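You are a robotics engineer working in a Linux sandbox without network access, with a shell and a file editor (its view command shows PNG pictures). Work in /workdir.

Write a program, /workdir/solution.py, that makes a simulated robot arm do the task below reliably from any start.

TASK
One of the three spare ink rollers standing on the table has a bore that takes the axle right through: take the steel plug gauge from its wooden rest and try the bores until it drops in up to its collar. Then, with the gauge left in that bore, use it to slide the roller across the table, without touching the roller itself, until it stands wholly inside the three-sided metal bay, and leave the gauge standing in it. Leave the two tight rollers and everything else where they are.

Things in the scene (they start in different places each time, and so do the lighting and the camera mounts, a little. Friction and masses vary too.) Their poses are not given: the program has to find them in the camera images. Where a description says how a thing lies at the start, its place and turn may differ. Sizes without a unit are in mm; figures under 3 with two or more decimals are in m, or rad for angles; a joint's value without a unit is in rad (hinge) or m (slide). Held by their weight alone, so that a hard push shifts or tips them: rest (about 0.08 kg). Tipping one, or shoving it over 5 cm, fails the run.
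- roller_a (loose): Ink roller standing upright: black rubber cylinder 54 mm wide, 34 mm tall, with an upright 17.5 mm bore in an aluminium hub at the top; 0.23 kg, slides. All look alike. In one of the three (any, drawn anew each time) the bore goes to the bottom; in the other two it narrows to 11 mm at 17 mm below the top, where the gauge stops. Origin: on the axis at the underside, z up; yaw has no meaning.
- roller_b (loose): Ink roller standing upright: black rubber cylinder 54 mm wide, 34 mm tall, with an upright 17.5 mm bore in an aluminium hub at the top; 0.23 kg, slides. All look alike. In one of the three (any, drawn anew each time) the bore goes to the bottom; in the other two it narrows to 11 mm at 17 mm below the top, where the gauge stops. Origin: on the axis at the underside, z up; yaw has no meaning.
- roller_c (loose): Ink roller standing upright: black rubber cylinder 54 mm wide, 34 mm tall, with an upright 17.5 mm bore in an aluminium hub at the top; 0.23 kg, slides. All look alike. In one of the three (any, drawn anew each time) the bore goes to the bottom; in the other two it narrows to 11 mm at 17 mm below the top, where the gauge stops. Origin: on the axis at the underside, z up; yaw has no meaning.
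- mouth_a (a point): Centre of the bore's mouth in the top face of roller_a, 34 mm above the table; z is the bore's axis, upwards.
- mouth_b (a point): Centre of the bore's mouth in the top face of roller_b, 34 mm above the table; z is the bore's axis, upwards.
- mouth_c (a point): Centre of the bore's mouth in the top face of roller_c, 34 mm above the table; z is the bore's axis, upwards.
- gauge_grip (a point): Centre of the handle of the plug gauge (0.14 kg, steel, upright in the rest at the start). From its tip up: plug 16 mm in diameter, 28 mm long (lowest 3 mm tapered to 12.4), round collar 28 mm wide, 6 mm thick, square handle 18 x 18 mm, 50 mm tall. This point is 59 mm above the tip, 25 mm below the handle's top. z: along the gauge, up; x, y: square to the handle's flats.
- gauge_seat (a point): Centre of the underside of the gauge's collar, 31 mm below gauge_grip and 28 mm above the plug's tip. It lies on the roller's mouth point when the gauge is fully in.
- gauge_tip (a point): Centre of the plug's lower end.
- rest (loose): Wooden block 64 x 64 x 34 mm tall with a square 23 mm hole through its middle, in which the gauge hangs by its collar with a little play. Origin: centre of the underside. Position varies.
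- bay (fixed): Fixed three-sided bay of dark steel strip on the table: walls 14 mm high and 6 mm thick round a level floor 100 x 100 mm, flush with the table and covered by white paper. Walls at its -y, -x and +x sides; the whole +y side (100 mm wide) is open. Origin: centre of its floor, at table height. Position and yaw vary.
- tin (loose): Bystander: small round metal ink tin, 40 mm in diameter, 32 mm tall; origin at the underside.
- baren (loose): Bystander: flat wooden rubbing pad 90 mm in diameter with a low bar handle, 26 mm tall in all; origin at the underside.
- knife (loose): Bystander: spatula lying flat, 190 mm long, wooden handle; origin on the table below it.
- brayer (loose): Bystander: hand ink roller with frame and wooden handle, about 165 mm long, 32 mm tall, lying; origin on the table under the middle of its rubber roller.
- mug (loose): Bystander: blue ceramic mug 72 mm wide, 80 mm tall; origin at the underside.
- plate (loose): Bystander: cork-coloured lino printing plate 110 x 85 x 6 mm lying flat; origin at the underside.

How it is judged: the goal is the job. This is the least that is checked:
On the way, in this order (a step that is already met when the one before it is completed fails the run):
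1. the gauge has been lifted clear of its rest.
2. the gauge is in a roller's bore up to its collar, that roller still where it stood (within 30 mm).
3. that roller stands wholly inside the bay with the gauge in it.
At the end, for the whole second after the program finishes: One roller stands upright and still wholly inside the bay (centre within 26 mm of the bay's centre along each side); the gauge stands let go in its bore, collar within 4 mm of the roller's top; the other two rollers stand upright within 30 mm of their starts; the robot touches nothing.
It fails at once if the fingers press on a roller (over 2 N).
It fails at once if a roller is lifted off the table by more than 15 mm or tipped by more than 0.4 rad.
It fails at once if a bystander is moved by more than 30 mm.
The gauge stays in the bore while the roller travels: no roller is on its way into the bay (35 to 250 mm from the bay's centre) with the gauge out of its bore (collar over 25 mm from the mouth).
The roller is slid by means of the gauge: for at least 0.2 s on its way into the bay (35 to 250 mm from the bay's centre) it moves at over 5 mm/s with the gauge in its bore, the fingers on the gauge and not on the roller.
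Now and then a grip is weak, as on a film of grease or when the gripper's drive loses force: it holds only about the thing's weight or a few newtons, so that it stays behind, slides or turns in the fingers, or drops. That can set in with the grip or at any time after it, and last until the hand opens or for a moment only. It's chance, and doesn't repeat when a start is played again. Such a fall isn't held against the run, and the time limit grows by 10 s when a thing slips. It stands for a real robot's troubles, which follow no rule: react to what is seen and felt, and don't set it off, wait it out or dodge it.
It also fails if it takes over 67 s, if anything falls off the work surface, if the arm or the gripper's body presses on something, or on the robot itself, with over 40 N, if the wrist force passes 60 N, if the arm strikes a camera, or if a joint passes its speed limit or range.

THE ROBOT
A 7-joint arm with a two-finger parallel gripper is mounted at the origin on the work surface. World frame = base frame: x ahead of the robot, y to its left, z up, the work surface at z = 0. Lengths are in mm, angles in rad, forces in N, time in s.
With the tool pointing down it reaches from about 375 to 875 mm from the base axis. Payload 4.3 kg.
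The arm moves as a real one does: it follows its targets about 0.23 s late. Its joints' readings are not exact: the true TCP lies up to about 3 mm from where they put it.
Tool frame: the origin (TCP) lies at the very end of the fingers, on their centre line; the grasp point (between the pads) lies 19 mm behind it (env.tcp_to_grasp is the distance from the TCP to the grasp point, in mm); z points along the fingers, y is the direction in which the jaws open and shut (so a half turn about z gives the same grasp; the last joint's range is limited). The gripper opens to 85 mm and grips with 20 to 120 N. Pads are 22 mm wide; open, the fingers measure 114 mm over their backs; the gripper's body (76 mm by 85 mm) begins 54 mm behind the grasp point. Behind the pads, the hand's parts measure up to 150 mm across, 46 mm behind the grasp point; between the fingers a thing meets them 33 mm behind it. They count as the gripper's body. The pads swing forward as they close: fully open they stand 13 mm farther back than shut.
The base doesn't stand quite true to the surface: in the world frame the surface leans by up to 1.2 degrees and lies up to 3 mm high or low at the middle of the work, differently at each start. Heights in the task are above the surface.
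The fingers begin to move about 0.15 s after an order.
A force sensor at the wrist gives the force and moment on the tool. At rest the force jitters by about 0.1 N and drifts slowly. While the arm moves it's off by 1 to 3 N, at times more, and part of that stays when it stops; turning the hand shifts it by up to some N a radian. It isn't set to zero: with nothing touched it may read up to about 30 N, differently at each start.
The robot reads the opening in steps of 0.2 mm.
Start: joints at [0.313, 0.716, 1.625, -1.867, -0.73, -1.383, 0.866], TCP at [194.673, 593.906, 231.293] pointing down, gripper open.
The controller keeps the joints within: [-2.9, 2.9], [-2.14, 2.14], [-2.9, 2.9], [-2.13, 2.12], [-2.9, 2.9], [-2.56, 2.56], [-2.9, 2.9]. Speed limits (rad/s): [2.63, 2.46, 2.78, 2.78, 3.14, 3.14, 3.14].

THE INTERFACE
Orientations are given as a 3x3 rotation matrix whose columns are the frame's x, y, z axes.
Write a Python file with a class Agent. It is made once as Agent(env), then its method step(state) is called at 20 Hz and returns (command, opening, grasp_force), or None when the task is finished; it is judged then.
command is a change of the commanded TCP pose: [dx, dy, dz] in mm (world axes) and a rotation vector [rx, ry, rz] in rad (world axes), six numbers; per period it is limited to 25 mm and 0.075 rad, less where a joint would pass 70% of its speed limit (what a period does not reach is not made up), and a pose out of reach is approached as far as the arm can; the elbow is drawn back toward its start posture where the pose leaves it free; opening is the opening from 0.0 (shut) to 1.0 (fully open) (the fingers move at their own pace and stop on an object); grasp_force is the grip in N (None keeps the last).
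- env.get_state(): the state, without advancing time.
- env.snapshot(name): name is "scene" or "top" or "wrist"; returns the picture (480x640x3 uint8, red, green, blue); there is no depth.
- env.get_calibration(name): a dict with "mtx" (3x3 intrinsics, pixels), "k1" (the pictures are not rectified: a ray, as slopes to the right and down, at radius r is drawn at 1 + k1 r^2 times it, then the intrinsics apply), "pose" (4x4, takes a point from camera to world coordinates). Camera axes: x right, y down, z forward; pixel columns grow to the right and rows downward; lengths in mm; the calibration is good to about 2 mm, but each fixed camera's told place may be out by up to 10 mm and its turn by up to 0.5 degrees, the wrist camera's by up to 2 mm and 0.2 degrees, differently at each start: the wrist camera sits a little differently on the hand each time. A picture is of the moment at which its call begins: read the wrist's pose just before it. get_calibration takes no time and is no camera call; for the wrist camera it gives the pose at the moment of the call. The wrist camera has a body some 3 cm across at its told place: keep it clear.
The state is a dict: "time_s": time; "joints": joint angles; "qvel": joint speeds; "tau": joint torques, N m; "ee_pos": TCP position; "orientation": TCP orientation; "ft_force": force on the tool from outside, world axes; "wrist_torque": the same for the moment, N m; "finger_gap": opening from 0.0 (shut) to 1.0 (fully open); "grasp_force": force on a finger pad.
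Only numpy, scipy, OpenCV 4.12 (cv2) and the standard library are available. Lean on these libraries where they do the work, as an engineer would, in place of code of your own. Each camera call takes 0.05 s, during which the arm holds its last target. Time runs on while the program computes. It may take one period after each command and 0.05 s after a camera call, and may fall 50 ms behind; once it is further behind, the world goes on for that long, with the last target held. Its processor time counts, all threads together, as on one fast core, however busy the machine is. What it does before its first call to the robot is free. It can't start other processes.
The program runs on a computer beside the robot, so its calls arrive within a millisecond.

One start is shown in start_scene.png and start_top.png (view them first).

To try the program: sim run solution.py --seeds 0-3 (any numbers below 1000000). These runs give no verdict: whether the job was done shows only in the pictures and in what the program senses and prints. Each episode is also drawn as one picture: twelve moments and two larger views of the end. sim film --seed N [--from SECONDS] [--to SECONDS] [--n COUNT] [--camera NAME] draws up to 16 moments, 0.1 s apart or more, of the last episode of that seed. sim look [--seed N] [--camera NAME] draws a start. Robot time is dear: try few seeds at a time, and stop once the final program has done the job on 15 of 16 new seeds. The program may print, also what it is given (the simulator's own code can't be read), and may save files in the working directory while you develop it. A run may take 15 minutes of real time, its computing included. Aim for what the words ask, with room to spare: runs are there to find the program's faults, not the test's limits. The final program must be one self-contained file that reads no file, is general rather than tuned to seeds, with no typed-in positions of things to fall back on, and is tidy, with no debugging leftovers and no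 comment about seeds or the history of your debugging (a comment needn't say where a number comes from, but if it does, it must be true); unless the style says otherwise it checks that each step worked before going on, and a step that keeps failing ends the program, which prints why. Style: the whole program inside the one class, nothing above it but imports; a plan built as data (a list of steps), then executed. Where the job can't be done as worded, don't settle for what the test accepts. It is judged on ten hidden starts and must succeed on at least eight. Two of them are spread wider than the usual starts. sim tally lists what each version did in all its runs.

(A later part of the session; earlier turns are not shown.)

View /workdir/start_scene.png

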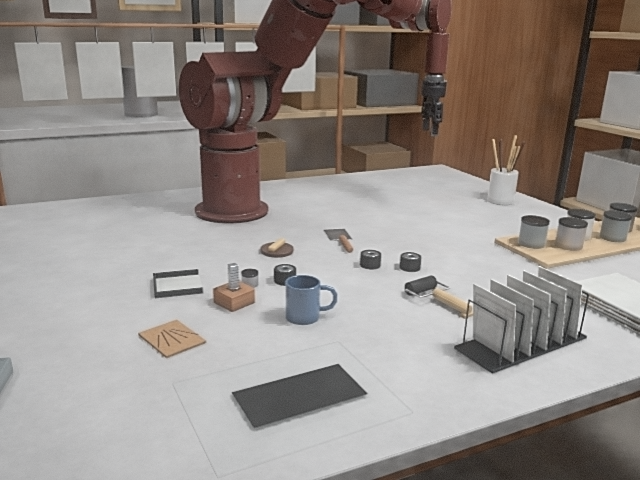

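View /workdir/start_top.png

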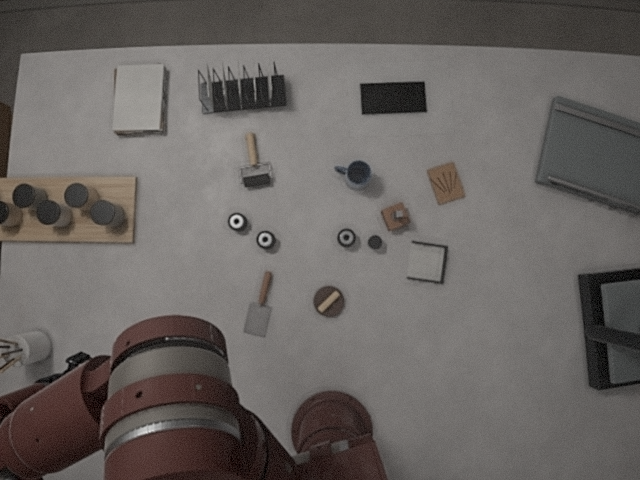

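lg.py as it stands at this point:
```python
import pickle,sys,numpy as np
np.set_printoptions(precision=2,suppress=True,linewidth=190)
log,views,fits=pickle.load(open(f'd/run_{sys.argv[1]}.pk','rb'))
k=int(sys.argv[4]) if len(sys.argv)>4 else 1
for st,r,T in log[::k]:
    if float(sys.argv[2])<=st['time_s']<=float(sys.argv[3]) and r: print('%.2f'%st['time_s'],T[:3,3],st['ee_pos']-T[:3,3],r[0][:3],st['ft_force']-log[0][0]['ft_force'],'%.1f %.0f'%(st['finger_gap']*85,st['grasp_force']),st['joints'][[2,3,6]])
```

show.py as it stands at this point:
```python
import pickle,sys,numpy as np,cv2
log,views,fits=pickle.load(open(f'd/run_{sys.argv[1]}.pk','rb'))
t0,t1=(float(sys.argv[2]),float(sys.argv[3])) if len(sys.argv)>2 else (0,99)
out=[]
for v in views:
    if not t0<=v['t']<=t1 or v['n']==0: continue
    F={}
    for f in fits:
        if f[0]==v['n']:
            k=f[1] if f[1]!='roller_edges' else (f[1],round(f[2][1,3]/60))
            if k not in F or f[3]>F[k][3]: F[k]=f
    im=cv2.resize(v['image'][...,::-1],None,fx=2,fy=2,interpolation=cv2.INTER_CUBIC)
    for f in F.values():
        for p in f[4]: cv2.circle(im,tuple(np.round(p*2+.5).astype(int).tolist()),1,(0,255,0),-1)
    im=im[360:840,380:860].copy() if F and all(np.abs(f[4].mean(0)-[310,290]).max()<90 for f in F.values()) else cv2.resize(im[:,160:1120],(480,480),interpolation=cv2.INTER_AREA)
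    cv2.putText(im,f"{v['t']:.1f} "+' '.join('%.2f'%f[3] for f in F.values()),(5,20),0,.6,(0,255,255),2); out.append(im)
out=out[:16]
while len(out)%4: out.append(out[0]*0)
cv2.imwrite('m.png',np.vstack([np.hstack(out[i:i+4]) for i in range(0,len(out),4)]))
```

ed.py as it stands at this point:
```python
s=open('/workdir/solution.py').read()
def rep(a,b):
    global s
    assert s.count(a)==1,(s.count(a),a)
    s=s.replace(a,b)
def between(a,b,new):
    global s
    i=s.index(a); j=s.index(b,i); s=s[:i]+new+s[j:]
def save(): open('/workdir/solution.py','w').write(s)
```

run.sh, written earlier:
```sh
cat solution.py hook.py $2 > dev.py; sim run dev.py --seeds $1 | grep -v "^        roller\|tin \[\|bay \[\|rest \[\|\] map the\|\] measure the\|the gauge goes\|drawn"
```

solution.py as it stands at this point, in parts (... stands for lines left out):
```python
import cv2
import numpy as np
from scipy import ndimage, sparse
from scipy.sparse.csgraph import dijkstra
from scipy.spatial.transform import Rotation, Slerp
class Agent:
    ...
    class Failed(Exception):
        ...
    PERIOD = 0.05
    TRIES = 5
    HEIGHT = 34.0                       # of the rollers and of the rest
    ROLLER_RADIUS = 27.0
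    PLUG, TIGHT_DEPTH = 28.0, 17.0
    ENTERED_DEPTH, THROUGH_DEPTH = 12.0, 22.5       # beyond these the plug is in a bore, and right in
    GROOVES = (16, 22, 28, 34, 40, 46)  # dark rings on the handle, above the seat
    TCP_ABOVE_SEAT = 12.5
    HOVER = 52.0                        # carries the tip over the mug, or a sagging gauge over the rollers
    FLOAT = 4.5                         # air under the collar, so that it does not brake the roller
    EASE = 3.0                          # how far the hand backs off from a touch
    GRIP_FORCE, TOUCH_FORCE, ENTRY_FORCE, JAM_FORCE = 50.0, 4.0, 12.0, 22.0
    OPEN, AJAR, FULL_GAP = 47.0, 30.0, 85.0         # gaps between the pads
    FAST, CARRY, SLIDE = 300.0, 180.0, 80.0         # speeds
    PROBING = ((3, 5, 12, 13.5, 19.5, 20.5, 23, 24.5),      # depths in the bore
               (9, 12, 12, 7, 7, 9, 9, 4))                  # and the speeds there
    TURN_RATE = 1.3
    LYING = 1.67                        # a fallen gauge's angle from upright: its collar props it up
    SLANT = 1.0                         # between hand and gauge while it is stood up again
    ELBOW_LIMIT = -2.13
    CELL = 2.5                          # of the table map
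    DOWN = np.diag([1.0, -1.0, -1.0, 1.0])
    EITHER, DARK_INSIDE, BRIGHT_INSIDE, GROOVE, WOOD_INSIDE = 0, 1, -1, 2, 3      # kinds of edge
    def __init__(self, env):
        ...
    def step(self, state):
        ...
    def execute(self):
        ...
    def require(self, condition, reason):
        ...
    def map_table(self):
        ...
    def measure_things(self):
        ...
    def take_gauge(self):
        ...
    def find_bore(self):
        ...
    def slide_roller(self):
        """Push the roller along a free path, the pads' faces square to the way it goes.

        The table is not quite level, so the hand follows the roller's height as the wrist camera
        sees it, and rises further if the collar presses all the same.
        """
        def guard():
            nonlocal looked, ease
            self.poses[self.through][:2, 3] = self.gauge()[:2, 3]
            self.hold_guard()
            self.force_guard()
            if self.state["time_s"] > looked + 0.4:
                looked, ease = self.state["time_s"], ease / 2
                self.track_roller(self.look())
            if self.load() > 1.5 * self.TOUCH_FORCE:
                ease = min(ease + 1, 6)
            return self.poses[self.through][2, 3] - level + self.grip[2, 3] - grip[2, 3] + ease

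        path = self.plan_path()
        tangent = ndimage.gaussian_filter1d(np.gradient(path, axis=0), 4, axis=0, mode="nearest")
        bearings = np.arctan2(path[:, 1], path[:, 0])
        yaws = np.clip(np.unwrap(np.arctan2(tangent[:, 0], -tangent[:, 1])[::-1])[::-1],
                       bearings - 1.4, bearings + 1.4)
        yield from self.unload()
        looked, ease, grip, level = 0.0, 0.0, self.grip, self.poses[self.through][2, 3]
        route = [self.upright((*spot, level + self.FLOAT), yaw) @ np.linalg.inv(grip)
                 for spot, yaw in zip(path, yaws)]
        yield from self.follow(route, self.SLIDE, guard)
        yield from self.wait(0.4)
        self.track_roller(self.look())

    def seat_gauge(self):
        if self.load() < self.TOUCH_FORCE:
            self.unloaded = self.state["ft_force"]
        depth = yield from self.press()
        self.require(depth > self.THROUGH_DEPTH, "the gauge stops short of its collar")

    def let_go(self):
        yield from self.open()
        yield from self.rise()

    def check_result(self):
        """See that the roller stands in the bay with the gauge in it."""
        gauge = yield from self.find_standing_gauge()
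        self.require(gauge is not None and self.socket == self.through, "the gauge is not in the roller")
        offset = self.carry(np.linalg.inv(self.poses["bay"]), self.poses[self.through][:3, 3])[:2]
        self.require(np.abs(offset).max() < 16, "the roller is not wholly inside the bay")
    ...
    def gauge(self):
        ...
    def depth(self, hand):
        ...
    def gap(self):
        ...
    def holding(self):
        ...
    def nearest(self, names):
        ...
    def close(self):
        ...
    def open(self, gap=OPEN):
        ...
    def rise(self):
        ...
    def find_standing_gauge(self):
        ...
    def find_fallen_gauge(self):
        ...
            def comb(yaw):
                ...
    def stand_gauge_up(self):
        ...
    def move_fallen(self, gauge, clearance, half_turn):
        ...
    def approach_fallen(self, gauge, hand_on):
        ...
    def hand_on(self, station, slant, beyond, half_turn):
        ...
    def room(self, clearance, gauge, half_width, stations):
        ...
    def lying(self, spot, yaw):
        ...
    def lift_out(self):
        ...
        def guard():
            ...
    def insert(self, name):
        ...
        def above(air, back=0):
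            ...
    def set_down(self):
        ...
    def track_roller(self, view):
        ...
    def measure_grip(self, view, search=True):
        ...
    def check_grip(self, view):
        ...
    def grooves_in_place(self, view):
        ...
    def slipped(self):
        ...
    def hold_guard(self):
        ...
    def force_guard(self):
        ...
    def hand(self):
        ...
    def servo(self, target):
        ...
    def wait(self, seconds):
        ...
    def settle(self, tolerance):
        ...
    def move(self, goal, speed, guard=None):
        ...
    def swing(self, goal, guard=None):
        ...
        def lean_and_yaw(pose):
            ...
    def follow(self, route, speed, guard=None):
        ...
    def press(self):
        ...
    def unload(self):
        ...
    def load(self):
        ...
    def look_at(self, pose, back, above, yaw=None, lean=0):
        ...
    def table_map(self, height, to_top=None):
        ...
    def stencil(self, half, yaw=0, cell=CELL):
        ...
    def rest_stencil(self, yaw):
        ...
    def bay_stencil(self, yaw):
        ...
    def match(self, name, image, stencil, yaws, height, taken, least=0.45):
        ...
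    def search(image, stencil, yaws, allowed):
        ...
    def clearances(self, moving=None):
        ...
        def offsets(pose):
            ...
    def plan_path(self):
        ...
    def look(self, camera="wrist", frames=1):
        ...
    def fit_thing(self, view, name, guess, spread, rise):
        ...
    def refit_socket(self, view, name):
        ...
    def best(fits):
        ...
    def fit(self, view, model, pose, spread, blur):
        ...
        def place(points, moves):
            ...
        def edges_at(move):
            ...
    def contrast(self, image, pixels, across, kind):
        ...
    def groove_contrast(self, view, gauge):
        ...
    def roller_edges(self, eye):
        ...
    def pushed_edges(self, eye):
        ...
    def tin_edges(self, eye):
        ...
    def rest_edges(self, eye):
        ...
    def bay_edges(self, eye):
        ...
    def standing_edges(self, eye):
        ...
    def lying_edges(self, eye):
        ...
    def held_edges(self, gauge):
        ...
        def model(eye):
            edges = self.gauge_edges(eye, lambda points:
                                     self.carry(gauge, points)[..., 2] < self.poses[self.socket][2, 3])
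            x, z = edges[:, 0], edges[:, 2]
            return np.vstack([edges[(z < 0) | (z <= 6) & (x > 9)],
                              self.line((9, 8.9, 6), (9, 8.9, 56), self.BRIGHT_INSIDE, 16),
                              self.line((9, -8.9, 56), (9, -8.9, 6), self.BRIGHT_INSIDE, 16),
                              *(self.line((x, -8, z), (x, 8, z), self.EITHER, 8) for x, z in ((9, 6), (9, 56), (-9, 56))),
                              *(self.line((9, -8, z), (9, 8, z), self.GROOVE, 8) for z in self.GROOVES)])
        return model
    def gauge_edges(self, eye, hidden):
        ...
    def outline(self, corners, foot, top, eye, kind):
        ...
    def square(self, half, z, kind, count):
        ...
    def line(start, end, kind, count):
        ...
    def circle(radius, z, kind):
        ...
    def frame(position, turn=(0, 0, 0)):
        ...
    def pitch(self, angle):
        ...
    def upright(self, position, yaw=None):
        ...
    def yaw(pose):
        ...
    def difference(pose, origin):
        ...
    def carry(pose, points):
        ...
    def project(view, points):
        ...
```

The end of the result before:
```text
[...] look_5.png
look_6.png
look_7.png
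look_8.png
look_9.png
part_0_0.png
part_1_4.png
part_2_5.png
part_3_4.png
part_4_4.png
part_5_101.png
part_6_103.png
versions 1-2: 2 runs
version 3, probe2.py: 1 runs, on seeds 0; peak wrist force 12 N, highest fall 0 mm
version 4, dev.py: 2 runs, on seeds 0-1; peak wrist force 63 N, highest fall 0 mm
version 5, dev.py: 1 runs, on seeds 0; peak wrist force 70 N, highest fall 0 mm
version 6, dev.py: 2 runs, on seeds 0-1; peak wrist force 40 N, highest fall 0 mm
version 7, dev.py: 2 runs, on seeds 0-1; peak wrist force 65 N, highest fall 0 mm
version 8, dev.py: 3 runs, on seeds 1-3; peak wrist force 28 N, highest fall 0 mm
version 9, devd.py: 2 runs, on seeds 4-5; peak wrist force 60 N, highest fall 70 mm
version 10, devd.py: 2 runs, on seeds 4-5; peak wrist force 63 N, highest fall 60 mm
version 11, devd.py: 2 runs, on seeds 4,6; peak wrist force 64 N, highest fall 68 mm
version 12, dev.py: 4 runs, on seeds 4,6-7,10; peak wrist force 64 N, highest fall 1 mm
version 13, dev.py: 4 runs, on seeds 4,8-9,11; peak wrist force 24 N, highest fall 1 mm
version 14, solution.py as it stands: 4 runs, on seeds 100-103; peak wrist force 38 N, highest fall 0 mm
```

```bash
cd /workdir && sed -n 298,665p solution.py
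```

```bash
cd /workdir && bash run.sh 101
```

```text
        view = yield from self.look_at(gauge, -8, 70, yaw)
        gauge, _ = self.best(self.fit(view, self.standing_edges, gauge @ self.frame((0, 0, 0), (0, 0, turn)),
                                      (1.5, 1.5, 0.3, 0, 0, 0.06), 1.2) for turn in (-0.1, 0, 0.1))
        if np.median(self.groove_contrast(view, gauge)) < 4:
            return None
        self.socket = name
        return gauge

    def find_fallen_gauge(self):
        """The pose of a gauge that lies on the table, x upward, found by its handle's grooves."""
        table = self.poses[self.socket][2, 3] - self.HEIGHT
        centre = self.hand()[:2, 3]
        for spot in (centre, centre + (0, 150), centre - (0, 150), centre + (110, 0), centre - (110, 0)):
            view = yield from self.look_at(self.frame((*spot, table)), 25, 170)
            spots = np.stack(np.meshgrid(*[np.arange(-160, 160, 0.8)] * 2, indexing="ij"), -1) + spot
            pixels = self.project(view, np.dstack([spots, np.full(spots.shape[:2], table + 20)]))
            flat = cv2.remap(view["image"].mean(2), pixels, None, cv2.INTER_LINEAR)
            lines = np.minimum(cv2.morphologyEx(flat, cv2.MORPH_BLACKHAT, np.ones((5, 5))), 25)

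            def comb(yaw):
                along, across = self.stencil(20, yaw, 0.8)
                return (np.abs(along % 6 - 3) < 0.9) & (np.abs(along) < 17) & (np.abs(across) < 8)

            _, cell, yaw = self.search(lines, comb, np.radians(range(0, 180, 8)), True)
            lying = [self.lying((*spots[cell], table), yaw + half) @ self.frame((0, 0, slide))
                     for half in (0, np.pi) for slide in (-6, 0, 6)]
            gauge, _ = self.best(self.fit(view, self.lying_edges, pose, (2, 1.5, 1.5, 0.04, 0, 0), 1.2)
                                 for pose in lying)
            if self.groove_contrast(view, gauge).min() > 10:
                for name in self.rollers:
                    if np.linalg.norm(self.poses[name][:2, 3] - gauge[:2, 3]) < 110:
                        pose, quality = self.fit_thing(view, name, self.poses[name], 6, 0)
                        self.poses[name] = pose if quality > 0.5 else self.poses[name]
                return gauge
        raise self.Failed("the gauge is nowhere to be seen")

    def stand_gauge_up(self):
        """Grip a fallen gauge with the hand aslant, turn it upright and put it into the rest.

        The arm can do that best with the plug pointing clockwise round the base; a gauge that
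        lies otherwise, or with something behind its handle, is moved first.
        """
        gauge = yield from self.find_fallen_gauge()
        clearance = self.clearances()[0]
        radial = gauge[:2, 3] / np.linalg.norm(gauge[:2, 3])
        handy = gauge[:2, 2] @ (-radial[1], radial[0]) > 0.7
        half_turn = np.pi * (gauge[:2, 2] @ radial > 0.3)
        if handy and self.room(clearance, gauge, 33, range(15, 80, 10)) > 4:
            gauge = yield from self.approach_fallen(gauge, self.hand_on(30, self.SLANT, 1, half_turn))
        else:
            gauge = yield from self.move_fallen(gauge, clearance, half_turn)
        aslant = self.hand_on(30, self.SLANT, 1, half_turn)
        yield from self.move(gauge @ aslant, 15, self.force_guard)
        yield from self.settle(1.5)
        yield from self.close()
        rest = self.poses["rest"][:3, 3]
        seated = self.upright(rest, np.arctan2(rest[1], rest[0]) - np.pi / 2) @ aslant
        yield from self.move(self.frame((0, 0, 115)) @ self.target, self.CARRY, self.hold_guard)
        yield from self.swing(self.frame((0, 0, 85)) @ seated, self.hold_guard)
        yield from self.move(self.frame((0, 0, 34)) @ seated, 100, self.hold_guard)
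        yield from self.settle(2)
        self.unloaded = self.state["ft_force"]
        yield from self.move(self.frame((0, 0, 25)) @ seated, 12, self.force_guard)
        yield from self.move(self.frame((0, 0, 9)) @ seated, 40, self.force_guard)
        yield from self.open()
        self.socket = "rest"
        yield from self.move(self.frame((0, 0, 60)) @ self.target, self.CARRY)

    def move_fallen(self, gauge, clearance, half_turn):
        """Lay the gauge on a free patch, ending with the open hand aslant over it; returns its pose."""
        rooms = {station: min(self.room(clearance, gauge, 29, (station - 11, station, station + 11)), 15)
                 for station in (28, 19, 42, -14)}
        station = max(rooms, key=rooms.get)
        self.require(rooms[station] > 3, "the fallen gauge lies too close to something to be gripped")
        plumb = self.hand_on(station, self.LYING, 5, half_turn)
        gauge = yield from self.approach_fallen(gauge, plumb)
        yield from self.move(gauge @ plumb, 15, self.force_guard)
        yield from self.wait(0.2)
        yield from self.close()
        reach, detour = np.linalg.norm(self.grid, axis=2), np.linalg.norm(self.grid - gauge[:2, 3], axis=2)
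        merit = 10 * np.minimum(clearance, 75) - detour - 3 * np.maximum(np.abs(reach - 640) - 90, 0)
        spot = self.grid[np.unravel_index(merit.argmax(), merit.shape)]
        table = self.carry(gauge, np.array((0, 0, 31)))[2] - 11.5
        laid = self.lying((*spot, table), np.arctan2(spot[1], spot[0]) - np.pi / 2) @ self.frame((0, 0, -10))
        yield from self.move(self.frame((0, 0, 50)) @ self.target, self.CARRY, self.hold_guard)
        yield from self.swing(self.frame((0, 0, 50)) @ laid @ plumb, self.hold_guard)
        yield from self.move(self.frame((0, 0, 8)) @ laid @ plumb, 80, self.hold_guard)
        self.unloaded = self.state["ft_force"]
        while self.load() < self.TOUCH_FORCE and self.target[2, 3] > (laid @ plumb)[2, 3] - 6:
            yield self.servo(self.frame((0, 0, -5 * self.PERIOD)) @ self.target)
        gauge = self.hand() @ np.linalg.inv(plumb)
        yield self.servo(self.frame((0, 0, 6)) @ self.hand())
        yield from self.open(self.AJAR + 5)
        yield from self.move(self.frame((0, 0, 6)) @ gauge @ self.hand_on(30, self.SLANT, 1, half_turn),
                             60, self.force_guard)
        return gauge

    def approach_fallen(self, gauge, hand_on):
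        """Bring the hand to just above its grip on a fallen gauge; returns the gauge's pose."""
        self.opening = self.AJAR
        yield from self.swing(self.frame((0, 0, 65)) @ gauge @ hand_on)
        yield from self.wait(0.25)
        gauge, quality = self.fit(self.look(), self.lying_edges, gauge, (1.5, 3, 2, 0.03, 0, 0), 2)
        self.require(quality > 0.15, "the fallen gauge is out of sight")
        self.unloaded = self.state["ft_force"]
        yield from self.move(self.frame((0, 0, 8)) @ gauge @ hand_on, 90, self.force_guard)
        return gauge

    def hand_on(self, station, slant, beyond, half_turn):
        """The tool in the gauge's frame, tipped by `slant` about a point `station` along its axis."""
        return (self.frame((0, 0, station)) @ self.pitch(slant) @ self.frame((0, 0, -beyond)) @ self.DOWN
                @ self.frame((0, 0, 0), (0, 0, half_turn)) @ self.frame((0, -self.ideal_grip[1, 3], 0)))

    def room(self, clearance, gauge, half_width, stations):
        """The least clearance over a strip of the table along a fallen gauge."""
        strip = np.array([(0, y, z) for y in np.linspace(-half_width, half_width, 7) for z in stations])
        cells = (self.carry(gauge, strip)[:, :2] - self.grid[0, 0]).T / self.CELL
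        return ndimage.map_coordinates(clearance, cells, order=1).min()

    def lying(self, spot, yaw):
        """The pose of a gauge whose handle lies on a spot of the table, its plug towards `yaw`."""
        return self.upright(np.add(spot, (0, 0, 11.5)), yaw) @ self.pitch(-self.LYING) @ self.frame((0, 0, -31))

    def lift_out(self):
        """Lift the gauge just clear of its socket, see that it came along, then lift it higher."""
        def guard():
            self.hold_guard()
            self.require(self.state["grasp_force"] > 0.65 * self.GRIP_FORCE, "the grip is weak")

        rise = self.depth(self.hand()) + self.HOVER
        yield from self.move(self.frame((0, 0, rise - 40)) @ self.target, 80, guard)
        yield from self.wait(0.15)
        self.check_grip(self.look())
        self.require(not self.slipped(), "the gauge slipped as it was lifted")
        yield from self.move(self.frame((0, 0, 40)) @ self.target, self.CARRY, self.hold_guard)

    def insert(self, name):
        """Carry the gauge to a socket and lower it until it stops; returns how deep it went."""
        def above(air, back=0):
            return (self.upright(self.poses[name][:3, 3]) @ self.frame((-back, 0, self.PLUG + air))
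                    @ np.linalg.inv(self.grip))

        if name != self.socket:
            self.socket = name
            yield from self.move(above(self.HOVER, 6), self.CARRY, self.hold_guard)
        elif self.depth(self.hand()) > 5:
            return (yield from self.press())
        else:
            yield from self.move(above(15), 60, self.hold_guard)
        yield from self.wait(0.25)
        view = self.look()
        self.measure_grip(view, search=not self.grooves_in_place(view))
        self.refit_socket(view, name)
        for air, speed in ((15, 90), (3, 18)):
            yield from self.move(above(air), speed, self.hold_guard)
        self.unloaded = self.state["ft_force"]
        self.check_grip(self.look())
        return (yield from self.press())

    def set_down(self):
        """Stand a badly held gauge in its socket; returns its pose there, if that is known."""
        if self.grip is None or not self.holding():
            return None
        try:
            yield from self.wait(0.4)
            self.check_grip(self.look())
            depth = yield from self.insert(self.socket)
            self.require(depth > self.ENTERED_DEPTH, "it does not go in")
        except self.Failed as reason:
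            print(f"setting the gauge down failed: {reason}")
            return None
        return self.upright(self.gauge()[:3, 3], self.yaw(self.gauge()))

    def track_roller(self, view):
        """Check the grip while sliding, and measure where the roller is under the gauge."""
        self.check_grip(view)
        self.require(not self.slipped(), "the gauge has slipped in the fingers")
        gauge = view["pose"] @ self.mount @ self.grip
        guess = self.upright((*gauge[:2, 3], self.poses[self.through][2, 3]), self.yaw(gauge))
        roller, quality = self.fit(view, self.pushed_edges, guess, (1, 1, 2, 0, 0, 0), 1.2)
        self.require(quality > 0.25, "the roller is not under the gauge")
        self.poses[self.through] = self.frame(roller[:3, 3])

    def measure_grip(self, view, search=True):
        """Measure how the gauge sits in the fingers; `search` allows for a long slide."""
        self.hold_guard()
        hand = view["pose"] @ self.mount
        starts = [hand @ self.grip]
        if search:
            starts += [hand @ self.frame((0, 0, slide)) @ self.ideal_grip for slide in np.arange(-5, 40, 3)]
        lowest = self.poses[self.socket][2, 3] - 6
        pose, _ = self.best(self.fit(view, self.held_edges(start), start, (1.5, 1.2, 1.5, 0, 0.03, 0), 1.2)
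                            for i, start in enumerate(starts) if i == 0 or start[2, 3] > lowest)
        pose, quality = self.fit(view, self.held_edges(pose), pose, (0.7, 0.5, 1, 0, 0.015, 0), 0.7)
        self.require(quality > 0.3, "the gauge is not in its place between the fingers")
        self.grip = np.linalg.inv(hand) @ pose

    def check_grip(self, view):
        self.hold_guard()
        if not self.grooves_in_place(view):
            self.measure_grip(view)

    def grooves_in_place(self, view):
        contrast = self.groove_contrast(view, view["pose"] @ self.mount @ self.grip)
        return contrast.min() > max(5, 0.12 * np.median(contrast))

    def slipped(self):
        """Whether the gauge's ends have moved in the wrist camera's sight since it was gripped."""
        ends = np.array([(0, 0, -self.PLUG), (0, 0, 56)])
        then, now = (self.carry(self.mount @ grip, ends) for grip in (self.first_grip, self.grip))
        return np.abs(then[:, :2] / then[:, 2:] - now[:, :2] / now[:, 2:]).max() > 0.02

    def hold_guard(self):
        self.require(self.holding(), "the fingers have lost the gauge")

    def force_guard(self):
        self.require(np.linalg.norm(self.state["ft_force"] - self.unloaded) < self.JAM_FORCE,
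                     "the hand has run into something")

    # ---- Moving the arm ----

    def hand(self):
        pose = self.frame(self.state["ee_pos"])
        pose[:3, :3] = self.state["orientation"]
        return pose

    def servo(self, target):
        """One period's command: the target's change plus a share of what the arm has lost.

        The controller drops motion when the elbow runs into its limit. Elsewhere the error is
        mostly passing joint friction, so it is averaged over a longer and longer time.
        """
        now = self.state["time_s"]
        self.sent = [(time, command) for time, command in self.sent if now - time < 0.8]
        under_way = sum((command * np.interp(now - time, (0.15, 0.2, 0.25, 0.35, 0.5, 0.8),
                                             (1, 0.44, 0.28, 0.135, 0.05, 0))
                         for time, command in self.sent), np.zeros(6))
        lost = self.difference(self.target, self.hand()) - under_way
        at_limit = self.state["joints"][3] < self.ELBOW_LIMIT + 0.025 and np.linalg.norm(under_way[:2]) > 8
        self.steady = 6 if at_limit or np.linalg.norm(lost[:3]) > 10 else min(self.steady + 1, 40)
        command = self.difference(target, self.target) + lost / self.steady
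        self.target = target
        self.sent.append((now, command))
        return command

    def wait(self, seconds):
        for _ in range(round(seconds / self.PERIOD)):
            yield self.servo(self.target)

    def settle(self, tolerance):
        for _ in range(30):
            error = np.linalg.norm(self.difference(self.target, self.hand())[:3])
            if error < tolerance:
                return
            yield self.servo(self.target)
        self.require(error < 4, "the arm does not reach its place")

    def move(self, goal, speed, guard=None):
        yield from self.follow([goal], speed, guard)

    def swing(self, goal, guard=None):
        """A move with a large turn, made the way round that the last joint has room for."""
        def lean_and_yaw(pose):
            axis = np.cross((0, 0, -1), pose[:3, 2])
            lean = axis / max(np.linalg.norm(axis), 1e-9) * np.arccos(np.clip(-pose[2, 2], -1, 1))
            bearing = np.arctan2(pose[1, 3], pose[0, 3])
            yaw = self.yaw(self.frame((0, 0, 0), -lean) @ pose)
            return np.r_[pose[:3, 3], lean, bearing + (yaw - bearing + 2.3) % (2 * np.pi) - 2.3]

        stages = np.linspace(lean_and_yaw(self.target), lean_and_yaw(goal), 12)
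        yield from self.follow([self.frame(stage[:3], stage[3:6]) @ self.upright((0, 0, 0), stage[6]) @ self.DOWN
                                for stage in stages[1:]], self.FAST, guard)

    def follow(self, route, speed, guard=None):
        """Run through poses with a soft start and stop; a guard may stop or raise the hand."""
        route = np.array([self.target, *route])
        steps = np.array([self.difference(b, a) for a, b in zip(route, route[1:])])
        times = np.maximum(np.linalg.norm(steps[:, :3], axis=1) / speed,
                           np.linalg.norm(steps[:, 3:], axis=1) / self.TURN_RATE)
        times = np.r_[0, np.cumsum(times + 1e-6)]
        rates = np.convolve(np.ones(int(times[-1] / self.PERIOD) + 1), np.ones(6))
        turns = Slerp(times, Rotation.from_matrix(route[:, :3, :3]))
        for time in np.cumsum(rates) / rates.sum() * times[-1]:
            try:
                rise = guard and guard() or 0
            except self.Failed:
                yield self.servo(self.frame((0, 0, self.EASE)) @ self.hand())
                raise
            place = [np.interp(time, times, route[:, axis, 3]) for axis in range(3)]
            yield self.servo(self.frame(np.add(place, (0, 0, rise)), turns(time).as_rotvec()))

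    def press(self):
        """Lower the gauge into its socket to a touch; returns how deep its tip then is.

        It creeps where a stop is to be expected, and presses harder at the mouth, so that the
        taper can centre the plug.
        """
        while self.load() < (self.ENTRY_FORCE if self.depth(self.hand()) < 8 else self.TOUCH_FORCE):
            self.hold_guard()
            aim = self.depth(self.target)
            self.require(aim < self.PLUG + 10, "the gauge met nothing")
            yield self.servo(self.frame((0, 0, -np.interp(aim, *self.PROBING) * self.PERIOD)) @ self.target)
        yield self.servo(self.frame((0, 0, self.hand()[2, 3] + self.EASE - self.target[2, 3])) @ self.target)
        self.check_grip(self.look())
        return self.depth(self.hand())

    def unload(self):
        """Take the weight off the collar, with a brief overshoot to break the joints' friction."""
        floating = self.frame((0, 0, self.hand()[2, 3] + self.EASE - self.target[2, 3])) @ self.target
        for _ in range(15):
            if self.load() < self.TOUCH_FORCE:
                break
            yield self.servo(self.frame((0, 0, 2)) @ floating)
        yield self.servo(floating)

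    def load(self):
        return self.state["ft_force"][2] - self.unloaded[2]

    def look_at(self, pose, back, above, yaw=None, lean=0):
        """A wrist picture from above a thing; leaning outward keeps the elbow off its limit."""
        goal = (self.upright(pose[:3, 3], yaw) @ self.pitch(lean)
                @ self.frame((-back, 0, above)) @ self.DOWN)
        yield from self.swing(goal)
        yield from self.wait(0.25)
        return self.look()

    # ---- The table map and the roller's path ----

    def table_map(self, height, to_top=None):
        """Brightness and red-blue tint against the bare table, on the grid at a given height."""
        spots = self.grid if to_top is None else self.grid @ to_top[:, :2].T + to_top[:, 2]
        pixels = self.project(self.top, np.dstack([spots, np.full(spots.shape[:2], height)]))
        image = cv2.remap(self.top["image"], pixels, None, cv2.INTER_LINEAR, borderMode=cv2.BORDER_REPLICATE)
        ratio = cv2.GaussianBlur(image, (0, 0), 0.8) / np.maximum(cv2.medianBlur(image.astype(np.uint8), 71), 1)
        shade = ratio.mean(2)
        return np.minimum(shade, 1.2), (ratio[..., 0] - ratio[..., 2]) / (shade + 0.1)

    def stencil(self, half, yaw=0, cell=CELL):
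        steps = round(half / cell)
        x, y = np.mgrid[-steps:steps + 1, -steps:steps + 1] * cell
        return x * np.cos(yaw) + y * np.sin(yaw), y * np.cos(yaw) - x * np.sin(yaw)

    def rest_stencil(self, yaw):
        size = np.abs(self.stencil(50, yaw)).max(0)
        return (size > 11) & (size < 33)

    def bay_stencil(self, yaw):
        x, y = self.stencil(80, yaw)
        return ~((np.maximum(np.abs(x), -y) > 48) & (np.maximum(np.abs(x), -y) < 58) & (y < 50))

    def match(self, name, image, stencil, yaws, height, taken, least=0.45):
        """The pose at which a stencil fits the map best, within reach and clear of taken poses."""
        allowed = np.abs(np.linalg.norm(self.grid, axis=2) - 610) < 265
        for pose in taken:
            allowed &= np.linalg.norm(self.grid - pose[:2, 3], axis=2) > 45
        score, cell, yaw = self.search(image, stencil, yaws, allowed)
        self.require(score > least, f"the top camera shows no {name}")
        return self.upright((*self.grid[cell], height), yaw)

    @staticmethod
    def search(image, stencil, yaws, allowed):
        """The best correlation of a turned stencil with an image: score, cell and yaw."""
        padded = np.pad(image, len(stencil(0)) // 2, mode="edge")
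        # A fine checker pattern keeps faint marks on blank areas from correlating well.
        padded = np.float32(padded + 0.06 * np.ptp(image) * (-1) ** np.indices(padded.shape).sum(0))
        found = []
        for yaw in yaws:
            score = cv2.matchTemplate(padded, np.float32(stencil(yaw)), cv2.TM_CCOEFF_NORMED) * allowed
```

```text
seed 101: ran (54.03 s, 0.17 s of it while the program computed)
  peaks (forces smoothed over 0.04 s; joint_speed as a share of its limit): {'wrist_N': 32.8, 'joint_speed': 0.38}
  printed:
    [8.1] take the gauge
        [9.6] grooves [29. 34. 26. 43. 70. 64.] [ 596.7  -136.34   33.02]
        [11.5] grip [ 1.2  -1.53 13.65] -0.032 [0.55 0.52 0.54 0.55 0.57 0.55] 17.4
    [11.5] find the through bore
        [14.4] grip [ 1.17 -1.51 13.28] -0.024 [0.61 0.61] 17.2
        press 16.8 before stop [0.66 1.34 0.92] xy err [0.24 0.59] end load 10.5
        [21.9] grip [ 1.14 -1.51 13.29] -0.024 [0.58 0.58] 17.2
        press 27.3 before stop [0.61 0.52 0.74] xy err [0.1 0.2] end load 15.4
    [27.7] slide the roller
        [48.2] push: lateral max 3.7 median 1.6, up max 1.9 min -2.3 gaps [0.8 5.3 5.1 4.1 3.8 4.4 4.1 3.7 3.3 4.5 5.  4.5 4.  4.  4.6 5.  4.7 4.9 5.3 4.1 4.1 4.9 3.8 4.5]
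    [48.2] seat the gauge
        press 28.3 before stop [1.47 1.89 1.23] xy err [1.71 1.3 ] end load 39.3
    [49.8] let go
    [50.9] check the result
        [52.7] grooves [41.  0.  0.  0. 17. 34.] [ 508.12 -252.55   31.13]
    52.7 s: done, roller 1 stands in the bay
    weak 0 []
    bay offset [-0.47 -0.54 32.8 ] moved [504.6, 0.2, 0.0]
    log 600_-138
1 run
```

```bash
cd /workdir && python3 lg.py 600_-138 47.5 50.5; python3 show.py 600_-138 50 54
```

View /workdir/m.png

```text
47.51 [ 509.84 -246.73   49.19] [ 6.11 19.17 -0.87] [-0.14 -3.33  0.02] [ 1.63  0.45 -1.83] 17.2 51 [ 0.19 -1.83 -0.1 ]
47.56 [ 509.83 -249.39   49.19] [ 5.11 18.09 -0.66] [-0.1  -2.65  0.01] [ 0.68  1.64 -1.23] 17.2 51 [ 0.2  -1.83 -0.09]
47.61 [ 509.86 -251.39   49.19] [ 4.13 16.43 -0.5 ] [-0.05 -1.99  0.01] [ 0.43  1.16 -1.75] 17.2 51 [ 0.22 -1.83 -0.08]
47.66 [ 509.87 -252.72   49.19] [ 3.5  14.22 -0.39] [-0.05 -1.33  0.01] [ 0.    1.04 -1.53] 17.2 51 [ 0.23 -1.84 -0.08]
47.71 [ 509.88 -253.39   48.98] [ 3.21 11.55 -0.11] [-0.06 -0.66 -0.21] [-0.65  1.69 -2.39] 17.2 51 [ 0.25 -1.84 -0.07]
47.81 [ 509.88 -253.39   48.98] [ 3.03  5.92 -0.1 ] [-0.07  0.    0.01] [ 0.71  1.32 -2.12] 17.2 51 [ 0.28 -1.85 -0.06]
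47.86 [ 509.88 -253.39   48.98] [ 2.56  3.93 -0.14] [-0.06  0.    0.01] [ 0.37  2.22 -0.33] 17.2 51 [ 0.29 -1.85 -0.06]
47.91 [ 509.88 -253.39   48.98] [ 1.71  2.39 -0.19] [-0.04  0.01  0.01] [ 0.67  1.59 -0.5 ] 17.2 51 [ 0.3  -1.85 -0.06]
47.96 [ 509.88 -253.39   48.98] [ 0.65  1.16 -0.18] [-0.01  0.02  0.01] [ 1.32  1.39 -0.93] 17.2 51 [ 0.31 -1.86 -0.05]
48.01 [ 509.88 -253.39   48.98] [-0.39  0.22 -0.12] [0.02 0.03 0.  ] [ 0.79  0.47 -2.03] 17.2 51 [ 0.32 -1.86 -0.04]
48.06 [ 509.88 -253.39   48.98] [-1.17 -0.35 -0.01] [0.03 0.03 0.  ] [ 0.93  1.3  -2.04] 17.2 51 [ 0.33 -1.87 -0.04]
48.11 [ 509.88 -253.39   48.98] [-1.54 -0.58  0.12] [ 0.04  0.03 -0.  ] [ 0.63  0.75 -1.47] 17.2 51 [ 0.34 -1.87 -0.03]
48.16 [ 509.88 -253.39   48.98] [-1.58 -0.58  0.25] [ 0.04  0.02 -0.01] [ 0.69  0.3  -1.53] 17.2 51 [ 0.36 -1.88 -0.02]
48.21 [ 509.88 -253.39   48.67] [-1.49 -0.54  0.68] [ 0.04  0.02 -0.32] [ 0.31 -0.06 -1.27] 17.2 51 [ 0.37 -1.88 -0.01]
48.31 [ 509.88 -253.39   48.41] [-1.41 -0.66  1.03] [ 0.03  0.02 -0.27] [ 0.3   0.13 -1.09] 17.2 51 [ 0.39 -1.89  0.  ]
48.36 [ 509.88 -253.39   48.19] [-1.44 -0.75  1.21] [ 0.03  0.02 -0.23] [ 0.46  0.81 -0.98] 17.2 51 [ 0.39 -1.89  0.01]
48.41 [ 509.88 -253.39   47.99] [-1.47 -0.88  1.32] [ 0.03  0.02 -0.21] [ 0.97  1.83 -0.04] 17.2 51 [ 0.4  -1.89  0.01]
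48.46 [ 509.88 -253.39   47.79] [-1.51 -1.06  1.38] [ 0.03  0.02 -0.21] [ 1.35  1.69 -0.26] 17.2 51 [ 0.41 -1.9   0.02]
48.51 [ 509.88 -253.39   47.59] [-1.57 -1.23  1.4 ] [ 0.04  0.03 -0.21] [ 0.98  1.73 -0.35] 17.2 51 [ 0.41 -1.9   0.02]
48.56 [ 509.88 -253.39   47.39] [-1.59 -1.3   1.38] [ 0.04  0.03 -0.21] [ 0.94  1.64 -0.33] 17.2 51 [ 0.42 -1.9   0.03]
48.61 [ 509.88 -253.39   47.19] [-1.59 -1.23  1.33] [ 0.04  0.03 -0.21] [ 0.75  0.89 -0.93] 17.2 51 [ 0.43 -1.9   0.04]
48.66 [ 509.88 -253.39   46.99] [-1.62 -1.1   1.28] [ 0.04  0.02 -0.2 ] [ 0.23 -0.05 -1.24] 17.2 51 [ 0.43 -1.91  0.04]
48.71 [ 509.88 -253.39   46.79] [-1.68 -1.    1.23] [ 0.04  0.02 -0.2 ] [ 0.18 -0.1  -1.  ] 17.2 51 [ 0.44 -1.91  0.05]
48.76 [ 509.88 -253.39   46.59] [-1.71 -0.95  1.21] [ 0.04  0.02 -0.2 ] [ 0.54  0.04 -1.22] 17.2 51 [ 0.45 -1.91  0.05]
48.81 [ 509.88 -253.39   46.39] [-1.7  -0.98  1.21] [ 0.04  0.02 -0.2 ] [ 0.18 -0.1  -1.18] 17.2 51 [ 0.45 -1.91  0.06]
48.86 [ 509.88 -253.39   46.19] [-1.66 -1.04  1.24] [ 0.04  0.02 -0.2 ] [ 0.25  0.13 -1.25] 17.2 51 [ 0.46 -1.92  0.06]
48.91 [ 509.88 -253.39   45.99] [-1.61 -1.1   1.27] [ 0.04  0.02 -0.2 ] [ 0.24 -0.14 -0.87] 17.2 51 [ 0.46 -1.92  0.07]
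48.96 [ 509.88 -253.39   45.79] [-1.54 -1.13  1.31] [ 0.03  0.03 -0.21] [ 0.37  0.21 -1.08] 17.2 51 [ 0.47 -1.92  0.07]
49.01 [ 509.88 -253.39   45.59] [-1.47 -1.13  1.36] [ 0.03  0.03 -0.21] [ 0.33  0.08 -1.13] 17.2 51 [ 0.47 -1.92  0.08]
49.06 [ 509.88 -253.39   45.39] [-1.38 -1.11  1.42] [ 0.03  0.02 -0.21] [ 0.46 -0.23 -1.17] 17.2 51 [ 0.48 -1.92  0.08]
49.11 [ 509.88 -253.39   45.19] [-1.29 -1.07  1.49] [ 0.03  0.02 -0.21] [ 0.3  -0.43 -1.27] 17.2 51 [ 0.48 -1.93  0.09]
49.16 [ 509.88 -253.39   44.99] [-1.2  -1.04  1.57] [ 0.03  0.02 -0.21] [ 0.38 -0.05 -1.26] 17.2 51 [ 0.49 -1.93  0.09]
49.21 [ 509.88 -253.39   44.79] [-1.12 -1.03  1.66] [ 0.02  0.02 -0.21] [ 0.22 -0.08 -1.21] 17.2 51 [ 0.49 -1.93  0.09]
49.26 [ 509.88 -253.39   44.59] [-1.04 -1.04  1.76] [ 0.02  0.02 -0.22] [-0.09 -0.12 -1.22] 17.2 51 [ 0.5  -1.93  0.1 ]
49.31 [ 509.88 -253.39   44.39] [-0.95 -1.06  1.88] [ 0.02  0.02 -0.22] [ 0.36 -0.36 -1.15] 17.2 51 [ 0.5  -1.93  0.1 ]
49.36 [ 509.88 -253.39   44.19] [-0.86 -1.09  1.99] [ 0.02  0.02 -0.22] [ 0.4  -0.24 -1.08] 17.2 51 [ 0.51 -1.93  0.1 ]
49.41 [ 509.88 -253.39   43.99] [-0.78 -1.13  2.12] [ 0.02  0.03 -0.22] [ 0.15 -0.04 -1.08] 17.2 51 [ 0.51 -1.94  0.11]
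49.46 [ 509.88 -253.39   43.79] [-0.71 -1.16  2.25] [ 0.02  0.03 -0.23] [-0.11  0.27 -0.82] 17.2 51 [ 0.51 -1.94  0.11]
49.51 [ 509.88 -253.39   43.59] [-0.67 -1.19  2.39] [ 0.01  0.03 -0.23] [-0.42  0.66 -0.84] 17.2 51 [ 0.52 -1.94  0.11]
49.56 [ 509.88 -253.39   43.39] [-0.63 -1.21  2.52] [ 0.01  0.03 -0.23] [-0.95  0.59 -0.44] 17.2 51 [ 0.52 -1.94  0.12]
49.61 [ 509.88 -253.39   43.19] [-0.59 -1.22  2.64] [ 0.01  0.03 -0.24] [-1.16  0.81 -0.25] 17.2 51 [ 0.52 -1.94  0.12]
49.66 [ 509.88 -253.39   42.99] [-0.58 -1.2   2.63] [ 0.01  0.03 -0.24] [-1.38  0.74 -0.28] 17.2 51 [ 0.53 -1.94  0.12]
49.71 [ 509.88 -253.39   42.79] [-0.58 -1.13  2.46] [ 0.01  0.03 -0.23] [-0.98  0.1  -0.44] 17.2 51 [ 0.53 -1.94  0.12]
49.76 [ 509.88 -253.39   47.8 ] [-0.58 -1.06 -3.  ] [0.01 0.02 4.98] [-1.55 -0.56  9.01] 17.2 52 [ 0.53 -1.94  0.13]
49.81 [ 509.88 -253.39   47.8 ] [-0.51 -1.15 -3.29] [ 0.01  0.03 -0.02] [-5.19  3.23 38.08] 17.4 56 [ 0.53 -1.95  0.13]
49.91 [ 509.88 -253.39   47.8 ] [-0.59 -1.   -3.18] [ 0.01  0.02 -0.04] [-0.94 -3.8  23.65] 17.4 54 [ 0.54 -1.95  0.13]
49.96 [ 509.88 -253.39   47.8 ] [-0.62 -0.89 -3.09] [0.01 0.02 0.03] [ 0.77 -7.49 16.22] 17.4 53 [ 0.54 -1.95  0.13]
50.01 [ 509.88 -253.39   47.8 ] [-0.66 -0.81 -3.  ] [0.02 0.02 0.04] [ 1.64 -3.58  9.52] 17.2 52 [ 0.55 -1.95  0.13]
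50.06 [ 509.88 -253.39   47.8 ] [-0.95 -0.42 -2.99] [0.02 0.01 0.05] [ 0.91 -0.25  0.4 ] 23.2 0 [ 0.55 -1.95  0.14]
50.11 [ 509.88 -253.39   47.8 ] [-1.41  0.1  -2.99] [ 0.03 -0.    0.06] [ 0.58 -0.16  0.23] 30.6 0 [ 0.55 -1.95  0.14]
50.16 [ 509.88 -253.39   47.8 ] [-1.71  0.43 -2.81] [ 0.04 -0.01  0.05] [0.41 0.17 0.32] 38.0 0 [ 0.56 -1.95  0.14]
50.21 [ 509.88 -253.39   49.12] [-1.75  0.49 -3.75] [ 0.04 -0.01  1.37] [-0.01  0.27  0.35] 45.4 0 [ 0.56 -1.95  0.14]
50.26 [ 509.88 -253.39   51.78] [-1.57  0.36 -5.85] [ 0.04 -0.01  2.69] [-0.23 -0.5  -0.37] 47.1 0 [ 0.56 -1.95  0.14]
50.31 [ 509.88 -253.39   55.76] [-1.33  0.15 -9.18] [ 0.03 -0.    4.  ] [ 0.28 -0.37  0.03] 47.1 0 [ 0.56 -1.95  0.14]
50.36 [ 509.88 -253.39   61.07] [ -1.17  -0.04 -13.68] [0.03 0.   5.31] [ 0.07 -0.63 -1.09] 47.1 0 [ 0.57 -1.95  0.14]
50.41 [ 509.88 -253.39   67.7 ] [ -1.18  -0.19 -19.15] [0.03 0.01 6.63] [ 0.48 -0.47 -0.62] 47.1 0 [ 0.57 -1.95  0.14]
50.46 [ 509.88 -253.39   75.66] [ -1.22  -0.51 -25.28] [0.03 0.01 7.95] [-0.33  0.19 -0.41] 47.1 0 [ 0.57 -1.95  0.14]
```

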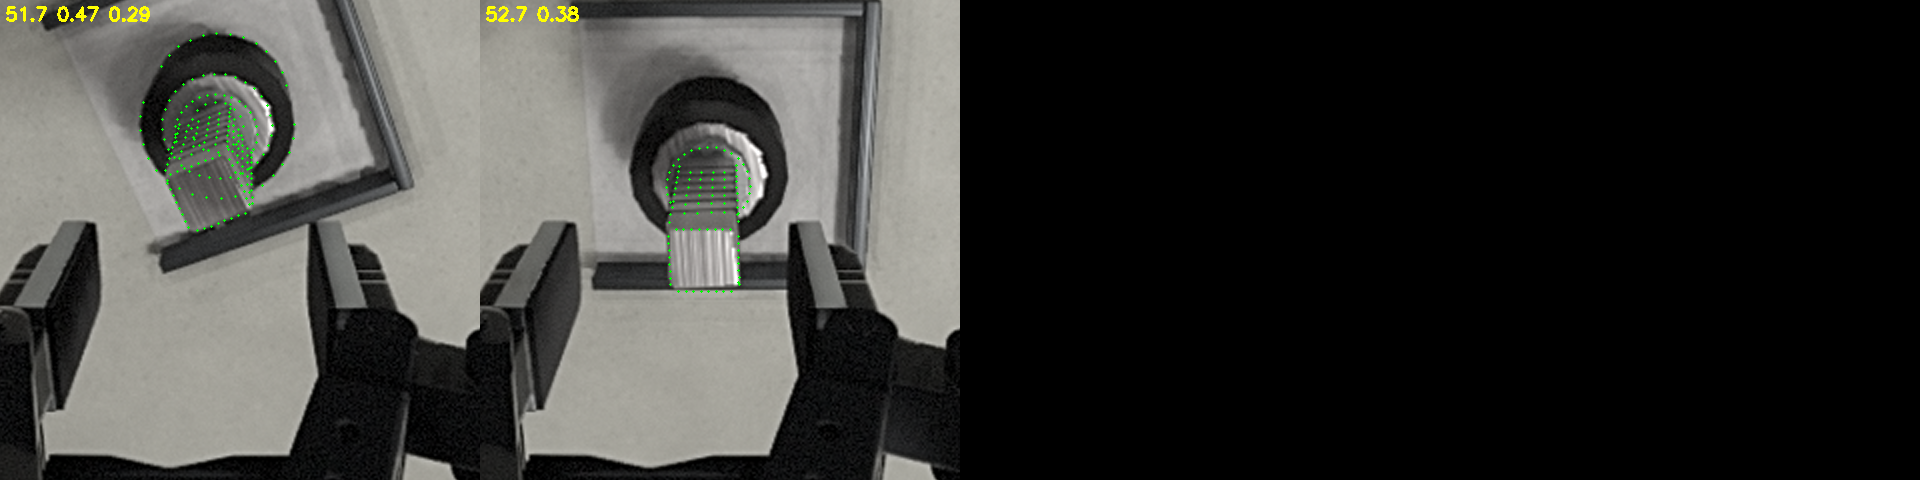

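```bash
cd /workdir && cp solution.py d/sol_v14.py && cat > e.py <<'EOF'
from ed import *
rep('''    def seat_gauge(self):
        if self.load() < self.TOUCH_FORCE:
            self.unloaded = self.state["ft_force"]
        depth = yield from self.press()
        self.require(depth > self.THROUGH_DEPTH, "the gauge stops short of its collar")
''','''    def seat_gauge(self):
        """Lower the collar to the roller's top, and no further; the gauge's weight does the rest."""
        if self.load() < self.TOUCH_FORCE:
            self.unloaded = self.state["ft_force"]
        while self.load() < self.TOUCH_FORCE and self.depth(self.target) < self.PLUG:
            self.hold_guard()
            yield self.servo(self.frame((0, 0, -self.CREEP * self.PERIOD)) @ self.target)
        yield from self.unload()
        self.require(self.depth(self.hand()) > self.THROUGH_DEPTH, "the gauge stops short of its collar")
''' if False else '''    def seat_gauge(self):
        """Lower the collar to the roller's top, and no further; the gauge's weight does the rest."""
        if self.load() < self.TOUCH_FORCE:
            self.unloaded = self.state["ft_force"]
        while self.load() < self.TOUCH_FORCE and self.depth(self.target) < self.PLUG:
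            self.hold_guard()
            yield self.servo(self.frame((0, 0, -self.CREEP * self.PERIOD)) @ self.target)
        if self.load() >= self.TOUCH_FORCE:
            yield self.servo(self.backed_off())
        self.require(self.depth(self.hand()) > self.THROUGH_DEPTH, "the gauge stops short of its collar")
''')
rep('''        yield self.servo(self.frame((0, 0, self.hand()[2, 3] + self.EASE - self.target[2, 3])) @ self.target)
''','''        yield self.servo(self.backed_off())
''')
rep('''        floating = self.frame((0, 0, self.hand()[2, 3] + self.EASE - self.target[2, 3])) @ self.target
''','''        floating = self.backed_off()
''')
rep('''    def load(self):
''','''    def backed_off(self):
        return self.frame((0, 0, self.hand()[2, 3] + self.EASE - self.target[2, 3])) @ self.target

    def load(self):
''')
rep('''    FAST, CARRY, SLIDE = 300.0, 180.0, 80.0         # speeds
''','''    FAST, CARRY, CREEP = 300.0, 180.0, 4.0          # speeds
    SLIDING = ((500, 1100), (80, 130))              # lengths of the roller's path, and its speeds on them
''')
rep('''        yield from self.follow(route, self.SLIDE, guard)
''','''        length = np.linalg.norm(np.diff(path, axis=0), axis=1).sum()
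        yield from self.follow(route, np.interp(length, *self.SLIDING), guard)
''')
rep("self.frame((0, 0, -5 * self.PERIOD))","self.frame((0, 0, -self.CREEP * self.PERIOD))")
rep('''        if np.median(self.groove_contrast(view, gauge)) < 4:
''','''        if max(np.median(self.groove_contrast(view, gauge @ self.frame((0, 0, z)))) for z in (-1.5, 0, 1.5)) < 5:
''')
rep('''                              *(self.line((x, -8, z), (x, 8, z), self.EITHER, 8) for x, z in ((9, 6), (9, 56), (-9, 56))),
''','''                              *(self.line((x, -8, z), (x, 8, z), self.EITHER, 8)
                                for x, z in ((9, 6), (9, 56), (-9, 56))),
''')
save()
EOF
python3 e.py; awk 'length>118' solution.py; grep -n "self.SLIDE\b" solution.py
cat > t9.py <<'EOF'
import pickle,glob,numpy as np,cv2
from solution import Agent
np.set_printoptions(precision=0,suppress=True,linewidth=170)
a=Agent.__new__(Agent)
for f in sorted(glob.glob('d/run_*.pk')):
    log,views,fits=pickle.load(open(f,'rb'))
    by={}
    for n,m,p,q,_ in fits:
        if m=='standing_edges': by.setdefault(n,[]).append((q,p))
    for n,l in by.items():
        if len(l)!=3: continue
        q,p=max(l,key=lambda x:x[0]); v=dict(views[n]); v['image']=np.float32(v['image'])
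        print(f,'%.1f q%.2f'%(v['t'],q),np.array([np.median(a.groove_contrast(v,p@a.frame((0,0,z)))) for z in (-1.5,0,1.5)]))
EOF
python3 t9.py
```

```text
d/run_578_-180.pk 9.2 q0.35 [30. 29. 29.]
d/run_578_-180.pk 52.8 q0.39 [31. 34. 28.]
d/run_600_-138.pk 9.6 q0.36 [31. 39. 36.]
d/run_600_-138.pk 52.7 q0.38 [48.  9. 48.]
d/run_602_-155.pk 8.2 q0.38 [45. 47. 43.]
d/run_602_-155.pk 44.8 q0.41 [55. 56. 53.]
d/run_632_-112.pk 8.7 q0.42 [47. 47. 47.]
d/run_632_-112.pk 15.9 q0.20 [0. 0. 0.]
d/run_648_-190.pk 7.6 q0.34 [39. 39. 26.]
d/run_648_-190.pk 42.6 q0.41 [43. 45. 43.]
d/run_658_-120.pk 9.4 q0.36 [47. 46. 44.]
d/run_658_-120.pk 48.7 q0.40 [41. 42. 39.]
d/run_658_-72.pk 9.3 q0.37 [33. 32. 26.]
d/run_658_-72.pk 21.5 q0.22 [29. 33. 32.]
d/run_658_-72.pk 45.0 q0.32 [34. 38. 34.]
d/run_660_-195.pk 9.0 q0.34 [38. 37. 31.]
d/run_660_-195.pk 39.0 q0.38 [30. 34. 36.]
d/run_665_-210.pk 9.2 q0.43 [62. 59. 55.]
d/run_665_-210.pk 31.2 q0.38 [32. 38. 39.]
d/run_678_-175.pk 8.9 q0.45 [66. 64. 61.]
d/run_678_-175.pk 17.7 q0.45 [52. 49. 50.]
d/run_678_-175.pk 39.9 q0.42 [62. 62. 62.]
d/run_685_-122.pk 9.3 q0.43 [45. 47. 40.]
d/run_685_-122.pk 46.6 q0.38 [47. 49. 49.]
d/run_688_-110.pk 9.3 q0.41 [44. 48. 49.]
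d/run_688_-110.pk 40.4 q0.35 [38. 38. 38.]
```

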